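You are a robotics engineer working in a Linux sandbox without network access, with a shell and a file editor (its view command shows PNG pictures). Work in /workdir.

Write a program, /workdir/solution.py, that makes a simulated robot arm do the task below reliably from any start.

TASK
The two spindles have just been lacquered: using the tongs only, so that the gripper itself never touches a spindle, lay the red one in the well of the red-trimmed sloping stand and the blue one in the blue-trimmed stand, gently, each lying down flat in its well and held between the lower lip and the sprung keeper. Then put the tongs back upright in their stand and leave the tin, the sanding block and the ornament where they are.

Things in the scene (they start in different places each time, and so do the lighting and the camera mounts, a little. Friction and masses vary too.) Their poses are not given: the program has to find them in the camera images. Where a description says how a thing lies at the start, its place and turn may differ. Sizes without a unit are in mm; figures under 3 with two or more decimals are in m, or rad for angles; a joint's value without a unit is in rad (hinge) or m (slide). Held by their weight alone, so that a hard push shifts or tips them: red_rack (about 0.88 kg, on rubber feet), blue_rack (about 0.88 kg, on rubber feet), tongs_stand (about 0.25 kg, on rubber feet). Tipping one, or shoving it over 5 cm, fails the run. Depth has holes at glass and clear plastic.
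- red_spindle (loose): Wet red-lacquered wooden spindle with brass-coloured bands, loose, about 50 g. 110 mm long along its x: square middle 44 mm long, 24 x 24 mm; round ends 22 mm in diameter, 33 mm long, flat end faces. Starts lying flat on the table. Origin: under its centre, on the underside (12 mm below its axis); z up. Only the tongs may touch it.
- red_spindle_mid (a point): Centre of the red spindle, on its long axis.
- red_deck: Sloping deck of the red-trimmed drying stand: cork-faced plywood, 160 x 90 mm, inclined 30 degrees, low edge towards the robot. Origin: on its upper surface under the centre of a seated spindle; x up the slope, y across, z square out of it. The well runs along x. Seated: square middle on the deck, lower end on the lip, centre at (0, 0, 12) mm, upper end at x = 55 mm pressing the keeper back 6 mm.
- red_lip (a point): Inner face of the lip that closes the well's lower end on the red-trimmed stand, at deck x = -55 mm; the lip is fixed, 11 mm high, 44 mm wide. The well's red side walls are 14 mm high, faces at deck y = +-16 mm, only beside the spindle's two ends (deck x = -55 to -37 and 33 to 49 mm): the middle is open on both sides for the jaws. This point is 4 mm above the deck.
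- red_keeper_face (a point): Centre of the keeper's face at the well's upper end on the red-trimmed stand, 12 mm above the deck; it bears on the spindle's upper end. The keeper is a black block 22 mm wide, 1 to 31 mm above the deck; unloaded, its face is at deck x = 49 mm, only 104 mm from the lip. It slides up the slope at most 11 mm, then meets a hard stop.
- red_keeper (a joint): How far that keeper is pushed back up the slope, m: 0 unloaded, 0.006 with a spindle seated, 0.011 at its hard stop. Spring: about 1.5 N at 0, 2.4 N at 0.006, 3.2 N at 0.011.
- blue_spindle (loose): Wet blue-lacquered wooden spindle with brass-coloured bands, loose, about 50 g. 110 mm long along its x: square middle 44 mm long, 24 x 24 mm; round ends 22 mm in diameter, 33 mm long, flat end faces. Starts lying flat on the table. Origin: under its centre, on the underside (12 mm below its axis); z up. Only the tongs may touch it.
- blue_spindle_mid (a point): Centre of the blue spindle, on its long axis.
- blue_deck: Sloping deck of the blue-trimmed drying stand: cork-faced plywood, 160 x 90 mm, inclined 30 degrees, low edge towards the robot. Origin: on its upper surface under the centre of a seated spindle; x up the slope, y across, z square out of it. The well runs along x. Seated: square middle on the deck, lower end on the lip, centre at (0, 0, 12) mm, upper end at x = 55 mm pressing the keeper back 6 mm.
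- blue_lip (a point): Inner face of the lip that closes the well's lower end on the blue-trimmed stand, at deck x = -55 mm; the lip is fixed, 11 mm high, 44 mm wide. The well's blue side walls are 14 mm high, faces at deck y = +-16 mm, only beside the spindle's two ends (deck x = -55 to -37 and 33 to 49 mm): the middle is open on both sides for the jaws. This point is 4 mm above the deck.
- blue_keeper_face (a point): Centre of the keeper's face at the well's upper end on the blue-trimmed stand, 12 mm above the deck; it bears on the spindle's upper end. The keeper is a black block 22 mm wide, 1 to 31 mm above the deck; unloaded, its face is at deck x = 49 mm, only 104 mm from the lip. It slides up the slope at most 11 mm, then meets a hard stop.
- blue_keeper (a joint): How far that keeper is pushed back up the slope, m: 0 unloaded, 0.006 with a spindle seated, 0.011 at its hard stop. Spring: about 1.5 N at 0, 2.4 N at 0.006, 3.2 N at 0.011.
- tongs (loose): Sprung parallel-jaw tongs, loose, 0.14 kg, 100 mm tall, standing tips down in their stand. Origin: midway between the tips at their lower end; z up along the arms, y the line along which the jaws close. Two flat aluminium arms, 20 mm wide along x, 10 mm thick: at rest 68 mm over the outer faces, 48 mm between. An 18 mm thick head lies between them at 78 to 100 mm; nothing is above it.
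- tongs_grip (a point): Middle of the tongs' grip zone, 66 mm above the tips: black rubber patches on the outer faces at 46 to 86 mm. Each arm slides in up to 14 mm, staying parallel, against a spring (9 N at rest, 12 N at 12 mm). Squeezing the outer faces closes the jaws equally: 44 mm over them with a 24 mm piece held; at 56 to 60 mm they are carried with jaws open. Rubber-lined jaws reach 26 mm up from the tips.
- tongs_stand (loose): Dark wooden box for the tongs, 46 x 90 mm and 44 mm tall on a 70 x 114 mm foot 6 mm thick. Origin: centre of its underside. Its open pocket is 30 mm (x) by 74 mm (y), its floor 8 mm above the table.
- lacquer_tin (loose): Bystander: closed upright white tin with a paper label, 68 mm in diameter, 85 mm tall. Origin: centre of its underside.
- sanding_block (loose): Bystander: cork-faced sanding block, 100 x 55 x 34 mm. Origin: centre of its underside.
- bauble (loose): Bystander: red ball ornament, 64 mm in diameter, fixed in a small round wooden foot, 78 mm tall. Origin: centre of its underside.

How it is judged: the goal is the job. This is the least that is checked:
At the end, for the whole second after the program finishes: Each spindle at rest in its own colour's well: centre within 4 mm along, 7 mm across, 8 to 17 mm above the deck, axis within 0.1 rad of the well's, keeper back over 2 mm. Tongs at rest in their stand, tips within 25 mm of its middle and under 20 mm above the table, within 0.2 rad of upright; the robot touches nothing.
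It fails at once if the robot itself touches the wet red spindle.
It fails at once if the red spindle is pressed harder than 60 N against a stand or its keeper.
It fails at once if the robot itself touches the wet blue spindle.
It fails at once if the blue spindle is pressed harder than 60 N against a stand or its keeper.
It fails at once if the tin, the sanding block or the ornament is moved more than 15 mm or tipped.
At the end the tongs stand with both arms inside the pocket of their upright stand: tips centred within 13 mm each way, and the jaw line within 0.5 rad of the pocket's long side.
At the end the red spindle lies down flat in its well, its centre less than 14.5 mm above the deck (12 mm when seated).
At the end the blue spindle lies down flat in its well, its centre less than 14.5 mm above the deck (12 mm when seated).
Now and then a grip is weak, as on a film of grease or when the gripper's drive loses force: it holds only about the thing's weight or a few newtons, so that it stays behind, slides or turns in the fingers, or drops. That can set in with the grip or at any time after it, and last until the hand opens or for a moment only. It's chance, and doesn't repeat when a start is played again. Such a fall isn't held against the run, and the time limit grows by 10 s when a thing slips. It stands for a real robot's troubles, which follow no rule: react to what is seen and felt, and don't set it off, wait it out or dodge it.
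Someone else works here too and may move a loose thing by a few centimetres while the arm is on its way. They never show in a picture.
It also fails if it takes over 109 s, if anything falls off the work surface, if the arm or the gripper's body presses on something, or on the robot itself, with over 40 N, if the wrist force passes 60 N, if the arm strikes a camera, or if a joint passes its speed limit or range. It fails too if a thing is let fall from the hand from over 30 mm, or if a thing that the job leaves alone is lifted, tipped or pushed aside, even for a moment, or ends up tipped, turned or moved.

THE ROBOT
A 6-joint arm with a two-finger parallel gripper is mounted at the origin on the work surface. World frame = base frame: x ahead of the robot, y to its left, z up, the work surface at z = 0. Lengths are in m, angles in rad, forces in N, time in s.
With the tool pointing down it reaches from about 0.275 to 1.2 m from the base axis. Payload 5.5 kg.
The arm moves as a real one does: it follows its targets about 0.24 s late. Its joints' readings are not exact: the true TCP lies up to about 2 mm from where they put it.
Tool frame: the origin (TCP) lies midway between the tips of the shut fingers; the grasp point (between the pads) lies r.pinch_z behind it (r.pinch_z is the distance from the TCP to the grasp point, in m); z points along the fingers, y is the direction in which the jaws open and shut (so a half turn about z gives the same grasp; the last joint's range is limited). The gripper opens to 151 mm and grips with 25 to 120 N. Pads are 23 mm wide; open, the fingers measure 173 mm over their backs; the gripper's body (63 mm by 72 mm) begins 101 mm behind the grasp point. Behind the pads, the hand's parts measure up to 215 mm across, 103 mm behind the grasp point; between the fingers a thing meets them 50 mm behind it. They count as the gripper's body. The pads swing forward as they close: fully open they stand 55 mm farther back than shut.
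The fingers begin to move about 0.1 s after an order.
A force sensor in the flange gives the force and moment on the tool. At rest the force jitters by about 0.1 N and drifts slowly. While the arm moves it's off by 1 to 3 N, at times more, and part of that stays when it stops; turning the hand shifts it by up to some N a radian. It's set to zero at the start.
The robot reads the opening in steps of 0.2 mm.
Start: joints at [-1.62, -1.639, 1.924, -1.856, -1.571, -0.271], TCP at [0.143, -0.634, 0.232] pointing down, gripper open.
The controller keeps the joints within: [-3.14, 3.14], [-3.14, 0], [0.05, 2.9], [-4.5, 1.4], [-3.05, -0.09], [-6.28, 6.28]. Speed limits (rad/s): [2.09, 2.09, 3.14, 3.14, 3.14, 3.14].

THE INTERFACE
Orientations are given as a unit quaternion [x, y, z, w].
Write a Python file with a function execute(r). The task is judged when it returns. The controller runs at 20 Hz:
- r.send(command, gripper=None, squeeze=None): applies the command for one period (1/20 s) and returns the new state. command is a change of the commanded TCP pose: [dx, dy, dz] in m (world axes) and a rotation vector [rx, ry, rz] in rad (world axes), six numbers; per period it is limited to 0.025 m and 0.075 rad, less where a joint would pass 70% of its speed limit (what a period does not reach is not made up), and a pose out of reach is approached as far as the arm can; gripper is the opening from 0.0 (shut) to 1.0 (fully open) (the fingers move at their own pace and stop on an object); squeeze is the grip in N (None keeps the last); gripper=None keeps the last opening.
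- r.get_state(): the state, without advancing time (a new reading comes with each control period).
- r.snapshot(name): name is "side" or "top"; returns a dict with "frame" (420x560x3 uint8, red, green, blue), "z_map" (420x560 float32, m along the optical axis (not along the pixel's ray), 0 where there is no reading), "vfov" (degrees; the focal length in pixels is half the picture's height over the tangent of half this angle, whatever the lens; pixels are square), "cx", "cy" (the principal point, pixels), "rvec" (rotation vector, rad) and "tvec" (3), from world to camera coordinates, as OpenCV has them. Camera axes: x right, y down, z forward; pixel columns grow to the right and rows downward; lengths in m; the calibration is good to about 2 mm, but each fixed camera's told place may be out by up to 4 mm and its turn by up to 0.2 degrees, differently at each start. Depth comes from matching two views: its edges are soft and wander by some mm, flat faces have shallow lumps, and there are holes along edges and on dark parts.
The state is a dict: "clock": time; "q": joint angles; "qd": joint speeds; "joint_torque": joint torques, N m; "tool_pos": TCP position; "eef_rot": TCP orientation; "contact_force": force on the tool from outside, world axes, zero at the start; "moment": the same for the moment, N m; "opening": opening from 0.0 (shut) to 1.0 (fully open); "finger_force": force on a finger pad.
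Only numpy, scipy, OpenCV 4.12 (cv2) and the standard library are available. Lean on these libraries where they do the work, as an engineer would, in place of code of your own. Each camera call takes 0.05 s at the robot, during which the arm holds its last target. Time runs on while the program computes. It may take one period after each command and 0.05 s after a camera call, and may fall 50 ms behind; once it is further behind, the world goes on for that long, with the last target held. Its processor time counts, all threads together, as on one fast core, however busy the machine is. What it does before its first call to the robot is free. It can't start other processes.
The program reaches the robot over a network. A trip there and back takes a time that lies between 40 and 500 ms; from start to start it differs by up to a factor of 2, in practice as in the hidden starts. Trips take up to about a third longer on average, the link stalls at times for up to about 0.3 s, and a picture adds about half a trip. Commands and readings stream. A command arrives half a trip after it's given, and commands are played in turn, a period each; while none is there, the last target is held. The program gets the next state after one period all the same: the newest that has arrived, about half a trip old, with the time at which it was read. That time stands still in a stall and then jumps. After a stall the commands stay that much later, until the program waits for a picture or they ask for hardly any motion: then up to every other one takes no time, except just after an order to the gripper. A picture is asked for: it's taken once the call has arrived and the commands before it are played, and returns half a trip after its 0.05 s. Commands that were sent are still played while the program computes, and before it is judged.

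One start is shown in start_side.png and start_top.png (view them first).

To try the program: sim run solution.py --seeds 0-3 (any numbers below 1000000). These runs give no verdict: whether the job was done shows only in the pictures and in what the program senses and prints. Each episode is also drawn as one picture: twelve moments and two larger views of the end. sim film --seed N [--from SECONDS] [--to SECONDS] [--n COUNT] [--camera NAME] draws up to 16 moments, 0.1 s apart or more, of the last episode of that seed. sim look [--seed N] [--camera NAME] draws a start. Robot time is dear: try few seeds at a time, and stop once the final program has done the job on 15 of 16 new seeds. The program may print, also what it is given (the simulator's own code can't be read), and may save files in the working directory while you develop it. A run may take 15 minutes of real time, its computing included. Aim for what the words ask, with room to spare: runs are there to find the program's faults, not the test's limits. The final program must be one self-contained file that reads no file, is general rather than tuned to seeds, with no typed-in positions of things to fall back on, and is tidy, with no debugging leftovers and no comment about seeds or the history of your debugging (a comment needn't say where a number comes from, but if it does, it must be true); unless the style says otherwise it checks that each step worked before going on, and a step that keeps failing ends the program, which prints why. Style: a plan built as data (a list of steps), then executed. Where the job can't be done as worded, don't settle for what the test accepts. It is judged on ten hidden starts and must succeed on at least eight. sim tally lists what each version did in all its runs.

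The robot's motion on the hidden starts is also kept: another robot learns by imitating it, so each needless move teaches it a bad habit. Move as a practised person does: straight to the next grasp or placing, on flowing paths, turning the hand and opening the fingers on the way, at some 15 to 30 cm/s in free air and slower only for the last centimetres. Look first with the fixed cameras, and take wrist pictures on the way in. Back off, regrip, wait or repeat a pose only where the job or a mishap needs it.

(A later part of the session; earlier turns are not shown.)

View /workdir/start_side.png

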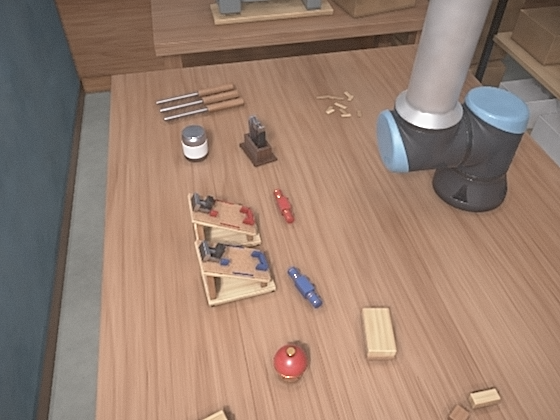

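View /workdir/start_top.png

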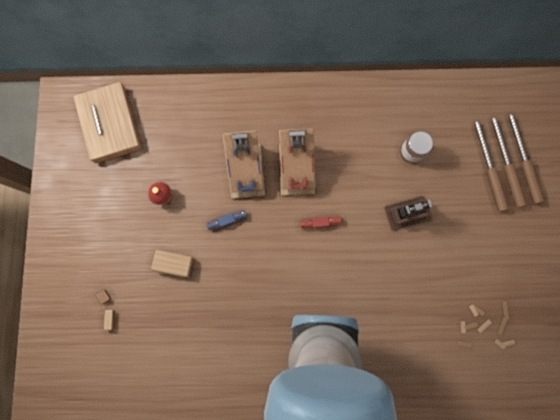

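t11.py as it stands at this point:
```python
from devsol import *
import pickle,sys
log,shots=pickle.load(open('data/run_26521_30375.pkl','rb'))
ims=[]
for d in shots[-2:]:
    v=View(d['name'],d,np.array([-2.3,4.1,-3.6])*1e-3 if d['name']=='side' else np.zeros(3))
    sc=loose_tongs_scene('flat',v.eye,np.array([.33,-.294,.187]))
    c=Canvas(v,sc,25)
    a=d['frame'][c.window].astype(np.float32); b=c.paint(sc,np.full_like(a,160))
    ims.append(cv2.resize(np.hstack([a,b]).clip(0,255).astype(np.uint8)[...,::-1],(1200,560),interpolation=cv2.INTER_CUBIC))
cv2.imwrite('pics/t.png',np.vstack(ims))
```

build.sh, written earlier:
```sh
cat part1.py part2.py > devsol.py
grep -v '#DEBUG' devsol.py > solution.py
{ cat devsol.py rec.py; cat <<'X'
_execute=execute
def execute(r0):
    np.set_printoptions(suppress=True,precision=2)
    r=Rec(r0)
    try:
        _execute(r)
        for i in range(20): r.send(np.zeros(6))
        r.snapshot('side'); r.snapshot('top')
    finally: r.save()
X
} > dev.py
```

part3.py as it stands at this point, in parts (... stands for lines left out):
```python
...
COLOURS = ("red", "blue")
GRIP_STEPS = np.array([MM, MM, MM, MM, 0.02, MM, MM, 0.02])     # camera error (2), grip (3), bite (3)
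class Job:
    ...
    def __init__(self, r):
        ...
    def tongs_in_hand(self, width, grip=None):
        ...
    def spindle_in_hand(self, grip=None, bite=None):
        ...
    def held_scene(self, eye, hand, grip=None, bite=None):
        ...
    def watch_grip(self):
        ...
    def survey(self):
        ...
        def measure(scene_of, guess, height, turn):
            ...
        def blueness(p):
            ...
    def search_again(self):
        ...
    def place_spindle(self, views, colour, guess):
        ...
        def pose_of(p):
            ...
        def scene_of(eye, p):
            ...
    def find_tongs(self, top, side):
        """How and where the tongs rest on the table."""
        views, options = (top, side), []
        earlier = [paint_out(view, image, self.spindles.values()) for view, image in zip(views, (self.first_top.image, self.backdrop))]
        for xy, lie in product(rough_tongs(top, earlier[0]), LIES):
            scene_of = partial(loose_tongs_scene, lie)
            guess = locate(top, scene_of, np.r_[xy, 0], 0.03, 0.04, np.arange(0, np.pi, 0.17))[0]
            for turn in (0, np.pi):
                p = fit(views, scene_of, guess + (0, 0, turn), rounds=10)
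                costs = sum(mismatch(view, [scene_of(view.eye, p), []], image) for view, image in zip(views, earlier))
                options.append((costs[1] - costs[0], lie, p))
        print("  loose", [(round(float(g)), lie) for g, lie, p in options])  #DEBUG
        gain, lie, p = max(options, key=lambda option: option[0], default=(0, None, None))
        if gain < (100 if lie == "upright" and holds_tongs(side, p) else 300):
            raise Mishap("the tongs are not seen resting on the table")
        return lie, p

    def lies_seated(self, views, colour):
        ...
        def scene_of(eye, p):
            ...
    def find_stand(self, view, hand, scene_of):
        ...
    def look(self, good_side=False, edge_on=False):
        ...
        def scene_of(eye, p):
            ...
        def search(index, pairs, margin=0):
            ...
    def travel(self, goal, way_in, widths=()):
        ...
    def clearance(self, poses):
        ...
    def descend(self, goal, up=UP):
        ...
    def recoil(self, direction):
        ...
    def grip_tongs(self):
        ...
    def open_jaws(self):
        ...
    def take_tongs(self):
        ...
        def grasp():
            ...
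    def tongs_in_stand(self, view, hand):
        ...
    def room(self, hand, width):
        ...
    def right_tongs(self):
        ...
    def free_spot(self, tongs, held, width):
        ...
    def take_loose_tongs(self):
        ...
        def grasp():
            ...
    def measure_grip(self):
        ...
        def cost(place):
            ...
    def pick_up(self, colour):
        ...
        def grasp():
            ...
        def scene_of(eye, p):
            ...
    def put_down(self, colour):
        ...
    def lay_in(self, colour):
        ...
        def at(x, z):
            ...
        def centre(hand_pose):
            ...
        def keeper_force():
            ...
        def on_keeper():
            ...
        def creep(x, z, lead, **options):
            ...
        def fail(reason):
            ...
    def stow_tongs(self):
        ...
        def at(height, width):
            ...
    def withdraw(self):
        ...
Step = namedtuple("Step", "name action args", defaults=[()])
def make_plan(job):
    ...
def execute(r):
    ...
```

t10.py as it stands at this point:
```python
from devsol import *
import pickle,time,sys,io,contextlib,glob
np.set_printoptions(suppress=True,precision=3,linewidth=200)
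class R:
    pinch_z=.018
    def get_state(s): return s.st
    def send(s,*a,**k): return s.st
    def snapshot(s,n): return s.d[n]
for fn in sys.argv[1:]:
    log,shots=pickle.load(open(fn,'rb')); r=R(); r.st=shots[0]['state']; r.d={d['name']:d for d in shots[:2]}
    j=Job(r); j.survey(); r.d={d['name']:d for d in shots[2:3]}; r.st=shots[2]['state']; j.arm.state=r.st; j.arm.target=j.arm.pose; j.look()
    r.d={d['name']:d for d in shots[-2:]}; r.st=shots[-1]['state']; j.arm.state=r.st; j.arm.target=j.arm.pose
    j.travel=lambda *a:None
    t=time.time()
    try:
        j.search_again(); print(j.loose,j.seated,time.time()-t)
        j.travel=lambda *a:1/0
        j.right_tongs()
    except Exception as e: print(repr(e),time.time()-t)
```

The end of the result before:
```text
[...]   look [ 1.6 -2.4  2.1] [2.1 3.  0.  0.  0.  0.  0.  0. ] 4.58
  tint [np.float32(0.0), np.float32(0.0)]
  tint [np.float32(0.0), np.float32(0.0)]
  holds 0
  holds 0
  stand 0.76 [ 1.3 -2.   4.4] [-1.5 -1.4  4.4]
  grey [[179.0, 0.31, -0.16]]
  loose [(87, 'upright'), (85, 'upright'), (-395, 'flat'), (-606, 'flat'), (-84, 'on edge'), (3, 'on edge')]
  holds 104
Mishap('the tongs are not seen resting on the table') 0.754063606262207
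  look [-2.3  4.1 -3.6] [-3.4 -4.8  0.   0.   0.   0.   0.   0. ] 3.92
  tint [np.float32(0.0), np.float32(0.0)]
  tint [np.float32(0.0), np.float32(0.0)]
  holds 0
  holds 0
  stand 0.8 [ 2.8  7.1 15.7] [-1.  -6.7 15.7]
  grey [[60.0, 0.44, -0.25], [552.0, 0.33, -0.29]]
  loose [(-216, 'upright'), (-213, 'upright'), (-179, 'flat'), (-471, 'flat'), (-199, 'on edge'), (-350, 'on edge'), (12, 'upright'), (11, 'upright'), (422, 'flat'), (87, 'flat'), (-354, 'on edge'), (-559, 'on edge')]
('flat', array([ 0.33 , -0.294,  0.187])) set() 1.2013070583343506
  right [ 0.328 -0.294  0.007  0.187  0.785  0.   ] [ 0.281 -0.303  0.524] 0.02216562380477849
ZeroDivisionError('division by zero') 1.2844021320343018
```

```bash
cd /workdir && cat > t11.py <<'E'
from devsol import *
import pickle,sys
log,shots=pickle.load(open('data/run_27424_4095.pkl','rb'))
ims=[]
ds=[d for d in shots if d['tag'].startswith('find the things again')][:2]
for d in ds:
    v=View(d['name'],d,np.array([1.2,-2.7,2.5])*1e-3 if d['name']=='side' else np.zeros(3))
    sc=loose_tongs_scene('on edge',v.eye,np.array([.515,.062,.21]))
    c=Canvas(v,sc,25)
    a=d['frame'][c.window].astype(np.float32); b=c.paint(sc,np.full_like(a,120))
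    ims.append(cv2.resize(np.hstack([a,b]).clip(0,255).astype(np.uint8)[...,::-1],(1200,560),interpolation=cv2.INTER_CUBIC))
cv2.imwrite('pics/t.png',np.vstack(ims))
E
OMP_NUM_THREADS=1 python3 t11.py
```

View /workdir/pics/t.png

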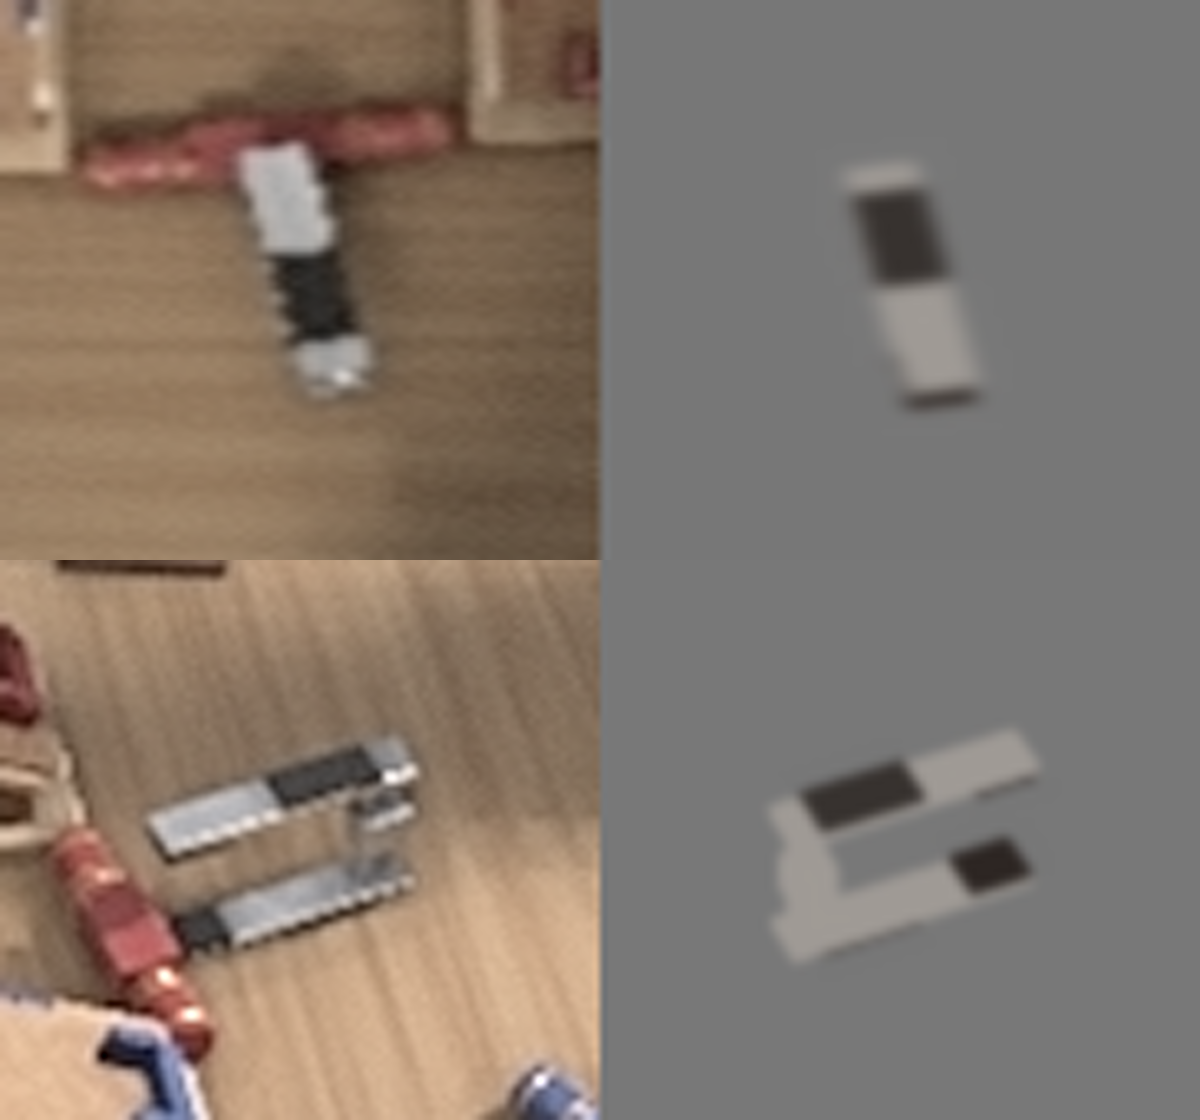

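```bash
cd /workdir && python3 - <<'E'
s=open('part3.py').read()
a=s[s.index("        for xy, lie in product(rough_tongs"):s.index('        print("  loose"')]
s=s.replace(a,'''        for xy, lie, turn in product(rough_tongs(top, earlier[0]), LIES, (0, np.pi)):
            scene_of = partial(loose_tongs_scene, lie)
            guess = locate(top, scene_of, np.r_[xy, turn], 0.03, 0.04, np.arange(0, np.pi, 0.17))[0]
            p = fit(views, scene_of, guess, rounds=10)
            costs = sum(mismatch(view, [scene_of(view.eye, p), []], image) for view, image in zip(views, earlier))
            options.append((costs[1] - costs[0], lie, p))
''')
open('part3.py','w').write(s)
t=open('t10.py').read()
t=t.replace("r.d={d['name']:d for d in shots[-2:]}; r.st=shots[-1]['state']","ds=[d for d in shots if 'again' in d['tag']][:2] or shots[-2:]; r.d={d['name']:d for d in ds}; r.st=ds[-1]['state']")
open('t10.py','w').write(t)
E
sh build.sh; for f in data/x5.pkl data/run_27424_4095.pkl data/run_26521_30375.pkl data/run_26312_20343.pkl data/run_26298_20351.pkl; do OMP_NUM_THREADS=1 python3 t10.py $f | grep -v 'tint\|holds\|stand\|look'; done; sim run dev.py --seeds 46,50,52,36 2>&1 | cut -c1-150
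```

```text
  grey [[512.0, 0.5, 0.04]]
  loose [(-118, 'upright'), (-114, 'upright'), (397, 'flat'), (39, 'flat'), (-328, 'on edge'), (-552, 'on edge')]
('flat', array([0.506, 0.036, 0.5  ])) set() 0.7400088310241699
  right [ 0.514  0.041 -0.     0.5    0.262 -0.   ] [ 0.342 -0.168  0.524] 0.012229885855465111
ZeroDivisionError('division by zero') 0.7769498825073242
  grey [[90.0, 0.73, 0.2], [287.0, 0.52, 0.06], [55.0, 0.54, -0.19]]
  loose [(-485, 'upright'), (-488, 'upright'), (-1168, 'flat'), (-1153, 'flat'), (-1236, 'on edge'), (-1230, 'on edge'), (-26, 'upright'), (-28, 'upright'), (-263, 'flat'), (-457, 'flat'), (425, 'on edge'), (878, 'on edge')]
('on edge', array([0.522, 0.065, 3.356])) set() 1.4241316318511963
  right [ 0.514  0.063  0.044 -2.927  0.436  0.   ] [0.451 0.076 4.712] 0.058425804198256194
ZeroDivisionError('division by zero') 1.4833033084869385
  grey [[60.0, 0.44, -0.25], [552.0, 0.33, -0.29]]
  loose [(-216, 'upright'), (-213, 'upright'), (-179, 'flat'), (-157, 'flat'), (-199, 'on edge'), (-484, 'on edge'), (12, 'upright'), (11, 'upright'), (422, 'flat'), (428, 'flat'), (-354, 'on edge'), (-29, 'on edge')]
('flat', array([ 0.33 , -0.294,  6.456])) set() 1.4985389709472656
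  right [ 0.328 -0.295  0.007  0.173  0.785 -0.   ] [ 0.281 -0.333  0.   ] 0.02216562380477849
ZeroDivisionError('division by zero') 1.5841553211212158
  grey [[383.0, 0.49, 0.19]]
  loose [(-231, 'upright'), (-227, 'upright'), (-410, 'flat'), (-343, 'flat'), (866, 'on edge'), (863, 'on edge')]
('on edge', array([0.486, 0.193, 3.24 ])) set() 0.7514970302581787
  right [ 0.478  0.192  0.044  0.098 -0.436  0.   ] [0.446 0.288 5.236] 0.04236128682630289
ZeroDivisionError('division by zero') 0.7905359268188477
  seat blue [ 0.9 -1.7 15.4]
  grey [[444.0, 0.51, 0.17]]
  loose [(241, 'upright'), (255, 'upright'), (733, 'flat'), (41, 'flat'), (-866, 'on edge'), (-859, 'on edge')]
('flat', array([0.514, 0.168, 2.836])) {'blue'} 1.0245978832244873
  right [0.516 0.167 0.007 2.836 0.785 0.   ] [0.502 0.123 3.142] 0.015199379259561975
ZeroDivisionError('division by zero') 1.0863854885101318
seed 46: ran (40.43 s, 1.13 s of it while the program computed)
  peaks (forces smoothed over 0.04 s; joint_speed as a share of its limit): {'wrist_N': 10.66, 'joint_speed': 0.41}
  printed:
      0.0 s: find the things
      0.6 s: take the tongs
      look [-0.8  1.2 -1. ] [-1.1 -1.4  0.   0.   0.   0.   0.   0. ] 4.19
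      stand 0.71 [ 0.   2.5 -2.9] [-1.1 -2.3 -2.9]
      5.8 s: pick up the red spindle
      look [-1.   0.4 -0.1] [ 0.1  1.2 -0.  -0.  -0.   0.   0.   0. ] 8.82
      spindle 0.75 [-0.9  1.4  8. ] [1.6 0.7 8. ]
      bite 0.04136879310344828 [-0.4  1.2  6. ]
     10.5 s: lay the red spindle in its well
      look [ 0.8 -0.4  0.2] [ 1.9  0.4 -0.1 -0.5  0.6  3.4 -0.1 -1.7] 13.47
      rack [1.3 0.3 4.2]
      touch -6.0 0.5 [ 3.  0. 27.] 0.45
      landed True [ 0.83  0.13 13.04] 3.2 [-3.04  1.06  4.39]
     17.9 s: pick up the blue spindle
      look [-0.3  0.3 -0.2] [-1.2 -0.5 -0.1 -0.5  0.6  0.   0.   0. ] 20.78
      spindle 0.78 [0.1 1.9 3.1] [2.1 7.4 3.1]
      bite 0.04136879310344828 [-0.8 -0.4  5.1]
     22.5 s: lay the blue spindle in its well
      look [ 0.  -0.6  0.6] [ 0.6  1.1 -0.5 -0.6  0.9  0.8 -0.   1.8] 25.68
      rack [ 0.4 -0.8  1.4]
      touch -4.4 0.7 [ 3. -0. 27.] 0.45
      landed True [ 2.55  0.18 13.46] 3.3 [-2.41  1.17  3.62]
     30.2 s: put the tongs back
      look [-1.2  0.2  0.1] [-1.4 -0.7 -0.2 -0.4  2.1  0.   0.   0. ] 32.69
      stand 0.71 [-0.5 -0.6  2.6] [ -1.7  -5.3 302.6]
      tint [np.float32(1.0)]
      seat red [-0.6 -0.3 -8.5]
      tint [np.float32(0.9215906)]
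      seat blue [ -0.2   0.2 -15.3]
     35.6 s: withdraw
      look [-1.3  0.2  0.2] [-0.1  0.1  0.   0.   0.   0.   0.   0. ] 37.27
      holds 130
      tongs [ 1.2  0.1 -7.8]
    done
    saved data/run_27769_12956.pkl
seed 50: ran (42.23 s, 1.43 s of it while the program computed)
  peaks (forces smoothed over 0.04 s; joint_speed as a share of its limit): {'wrist_N': 10.25, 'joint_speed': 0.51}
  printed:
      0.0 s: find the things
      0.6 s: take the tongs
      look [ 0.7 -0.5  0.3] [0.8 0.4 0.  0.  0.  0.  0.  0. ] 4.39
      stand 0.83 [ 2.7  3.  -0.6] [-2.1 -5.8 -0.6]
      6.2 s: pick up the blue spindle
      look [ 0.7 -0.8  0.7] [ 0.1  0.5 -0.  -0.   0.   0.   0.   0. ] 9.34
      spindle 0.74 [ 3.1  2.2 -1.6] [ 0.9 -5.5 -1.6]
      bite 0.04191551724137932 [-1.3  1.4  5.9]
     10.9 s: lay the blue spindle in its well
      look [ 1.6 -1.3  1. ] [ 1.   0.4 -1.3 -0.4  2.   2.7 -0.2  6.2] 13.7
      rack [ 3.1  1.9 -0.8]
      touch -6.4 0.6 [ 1.95 -0.   27.  ] 0.45
      landed True [ 0.33  0.19 12.6 ] 3.7 [-2.74 -0.03  4.57]
     18.4 s: pick up the red spindle
      look [ 1.1 -1.   0.8] [-0.5 -0.2 -1.4 -0.4  2.   0.   0.   0. ] 21.66
      spindle 0.91 [3.6 2.1 7.6] [ 1.8 -3.1  7.6]
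      bite 0.04136879310344828 [-1.5  0.3  6.7]
     23.3 s: lay the red spindle in its well
      look [ 1.7 -1.7  1.3] [ 0.7  0.7 -1.2 -0.3  2.3  0.5 -0.1  0.7] 26.07
      rack [ 3.   1.3 -0.7]
      touch -4.8 0.7 [ 3. -0. 27.] 0.45
      landed True [ 1.96  0.13 12.76] 3.9 [-2.65  0.31  5.43]
     31.0 s: put the tongs back
      look [ 1.1 -1.2  1. ] [-0.7 -0.4 -1.4 -0.1  0.9  0.   0.   0. ] 34.3
      stand 0.8 [ 0.2 -0.2  0.3] [-1.9 -9.8  0.3]
      tint [np.float32(0.96842796)]
      seat blue [-1.5 -1.8 -4.3]
      tint [np.float32(1.0)]
      seat red [  1.9  -1.  -13.5]
     37.4 s: withdraw
      look [ 0.6 -1.3  1.2] [-0.5  0.3  0.   0.   0.   0.   0.   0. ] 39.07
      holds 79
      tongs [-0.7 -0.5  4.8]
    done
    saved data/run_27771_12957.pkl
seed 52: ran (54.98 s, 2.83 s of it while the program computed)
  peaks (forces smoothed over 0.04 s; joint_speed as a share of its limit): {'wrist_N': 18.05, 'joint_speed': 0.43}
  printed:
      0.0 s: find the things
      0.5 s: take the tongs
      look [ 0.6  1.8 -2. ] [ 0.1 -2.8  0.   0.   0.   0.   0.   0. ] 4.34
      stand 0.76 [  1.3   6.1 -17.2] [ -1.7  -8.1 -17.2]
      6.0 s: pick up the blue spindle
      look [ 0.4  0.9 -1. ] [0.1 1.4 0.  0.  0.  0.  0.  0. ] 9.19
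      spindle 0.6 [ 1.6  4.1 -6.8] [  4.    3.5 143.2]
      bite 0.04136879310344828 [-1.5  0.6  6.8]
     10.8 s: lay the blue spindle in its well
      look [ 1.5  0.3 -0.7] [ 1.3  0.5 -1.2 -0.2  4.4  5.2 -0.   1.7] 13.46
      rack [ 2.3  2.5 -2.9]
      touch -6.1 1.0 [ 1.85 -0.   27.  ] 0.4
      landed True [ 0.59 -0.05 13.5 ] 3.7 [-2.94 -0.12  4.51]
     17.5 s: pick up the red spindle
      look [ 0.6  0.2 -0.4] [-0.9  0.4 -1.2 -0.2  4.4  0.   0.   0. ] 20.02
      spindle 0.92 [ 1.7  2.4 -0.5] [-1.3  0.1 -0.5]
      bite 0.04136879310344828 [-0.4 -0.3  4.4]
     21.6 s: lay the red spindle in its well
      look [ 1.4  0.2 -0.6] [ 0.8 -0.3 -1.7 -0.4  3.8 -0.2 -0.2  5.4] 24.53
      rack [1.9 1.6 2.1]
      touch -6.0 0.7 [ 2.93  0.   27.  ] 0.4
      landed True [ 0.73  0.18 13.4 ] 3.8 [-1.87  0.56  4.61]
     28.4 s: put the tongs back
      look [ 1.   0.8 -1.1] [-0.6 -0.7 -1.1 -0.2  0.9  0.   0.   0. ] 30.89
      stand 0.75 [ 3.6 11.5 -0.6] [ 2.3 -8.  -0.6]
      tint [np.float32(0.91210365)]
      seat blue [-0.2 -1.  10.2]
      tint [np.float32(1.0)]
      seat red [-0.5 -0.9 10.7]
     32.5 s: the tongs did not go into their pocket
     32.5 s: measure the grip
      look [ 1.   0.8 -1. ] [ 0.   0.1 -0.9  0.8 17.6  0.   0.   0. ] 34.43
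     34.4 s: put the tongs back
      look [ 1.   0.7 -1. ] [ 0.   0.1 -1.4  0.7 18.1  0.   0.   0. ] 36.52
      stand 0.72 [ 0.  -0.2  2. ] [  0.8 -10.2   2. ]
      tint [np.float32(0.9146935)]
      seat blue [-0.4 -1.1 11.3]
      tint [np.float32(1.0)]
      seat red [-0.1 -0.8  8.8]
     38.1 s: the tongs did not go into their pocket
     38.1 s: measure the grip
      look [ 1.2  0.8 -1.1] [ 0.2 -0.2 -2.   1.9 55.6  0.   0.   0. ] 40.02
     40.0 s: put the tongs back
      look [ 1.   1.2 -1.5] [-0.3 -0.6 -2.3  1.9 53.8  0.   0.   0. ] 42.11
      stand 0.73 [ 2.4 11.5 -1.4] [ 2.2 -3.2 -1.4]
      tint [np.float32(0.9138274)]
      seat blue [-0.2 -1.2  8.8]
      tint [np.float32(1.0)]
      seat red [-0.4 -0.7 14.3]
     43.6 s: the tongs did not go into their pocket
     43.6 s: measure the grip
      look [ 1.3  1.  -1.3] [  0.3   0.3  -1.3   5.7 -16.2   0.    0.    0. ] 45.58
     45.6 s: put the tongs back
      look [ 1.2  1.5 -1.8] [ -0.2  -0.7  -2.6   6.  -11.6   0.    0.    0. ] 47.59
      stand 0.67 [ 0.  -0.1 -1.7] [  1.6 -19.8  -1.7]
      tint [np.float32(0.91093034)]
      seat blue [-0.3 -1.1  9.6]
      tint [np.float32(1.0)]
      seat red [-0.3 -0.9  6.8]
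     50.5 s: withdraw
      look [ 0.5  0.8 -1. ] [-0.6  1.2  0.   0.   0.   0.   0.   0. ] 51.94
      holds 189
      tongs [  0.9  -0.  -25.9]
    done
    saved data/run_27783_12962.pkl
seed 36: ran (38.79 s, 1.46 s of it while the program computed)
  peaks (forces smoothed over 0.04 s; joint_speed as a share of its limit): {'wrist_N': 10.55, 'joint_speed': 0.54}
  printed:
      0.0 s: find the things
      0.4 s: take the tongs
      look [ 1.7  2.7 -3.1] [ 1.  -4.4  0.   0.   0.   0.   0.   0. ] 3.97
      stand 0.8 [2.1 5.1 0.1] [1.1 0.3 0.1]
      5.8 s: pick up the blue spindle
      look [ 2.5  2.4 -3. ] [0.9 0.2 0.  0.  0.  0.  0.  0. ] 8.78
      spindle 0.82 [3.7 5.3 8. ] [1.2 5.9 8. ]
      bite 0.041551034482758625 [-3.4  1.4 15. ]
     10.3 s: lay the blue spindle in its well
      look [ 3.2  1.3 -2.1] [ 0.9  1.3  1.4 -0.1 -1.7  1.9 -0.1 -1.4] 12.88
      rack [4.3 2.9 0.4]
      touch -6.0 0.7 [ 0.91 -0.   27.  ] 0.55
      landed True [ 0.73  0.18 13.37] 4.6 [-4.49  0.48  5.9 ]
     17.3 s: pick up the red spindle
      look [ 2.4  2.3 -2.8] [-1.  -1.   1.4 -0.1 -1.7  0.   0.   0. ] 20.34
      spindle 0.94 [ 3.7  4.1 -0.2] [-1.5  2.4 -0.2]
      bite 0.04136879310344828 [-1.  -1.2  6.4]
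     22.0 s: lay the red spindle in its well
      look [ 3.5  1.6 -2.5] [ 1.3  0.5  0.6 -0.2 -1.9  2.6 -0.2  3.9] 24.68
      rack [4.2 3.  1.2]
      touch -6.9 0.8 [ 1.29  0.   27.  ] 0.35
      landed True [-0.27  0.09 13.55] 4.1 [-3.44  0.76  5.7 ]
     28.5 s: put the tongs back
      look [ 1.9  2.1 -2.5] [-1.7 -0.1  0.6 -0.3 -1.2  0.   0.   0. ] 31.62
      stand 0.83 [-0.1 -0.   3.1] [-0.1 -0.   3.1]
      tint [np.float32(0.93386155)]
      seat blue [-1.5 -2.   6.6]
      tint [np.float32(1.0)]
      seat red [-2.7 -2.1  3.9]
     34.4 s: withdraw
      look [ 1.3  1.8 -2.1] [-0.5  0.5  0.   0.   0.   0.   0.   0. ] 35.84
      holds 174
      tongs [-0.   0.2 -0.6]
    done
    saved data/run_27768_12964.pkl
seed 36 drawn, picture: /workdir/pics/film_40_36.png
seed 46 drawn, picture: /workdir/pics/film_40_46.png
seed 50 drawn, picture: /workdir/pics/film_40_50.png
seed 52 drawn, picture: /workdir/pics/film_40_52.png
4 run
```

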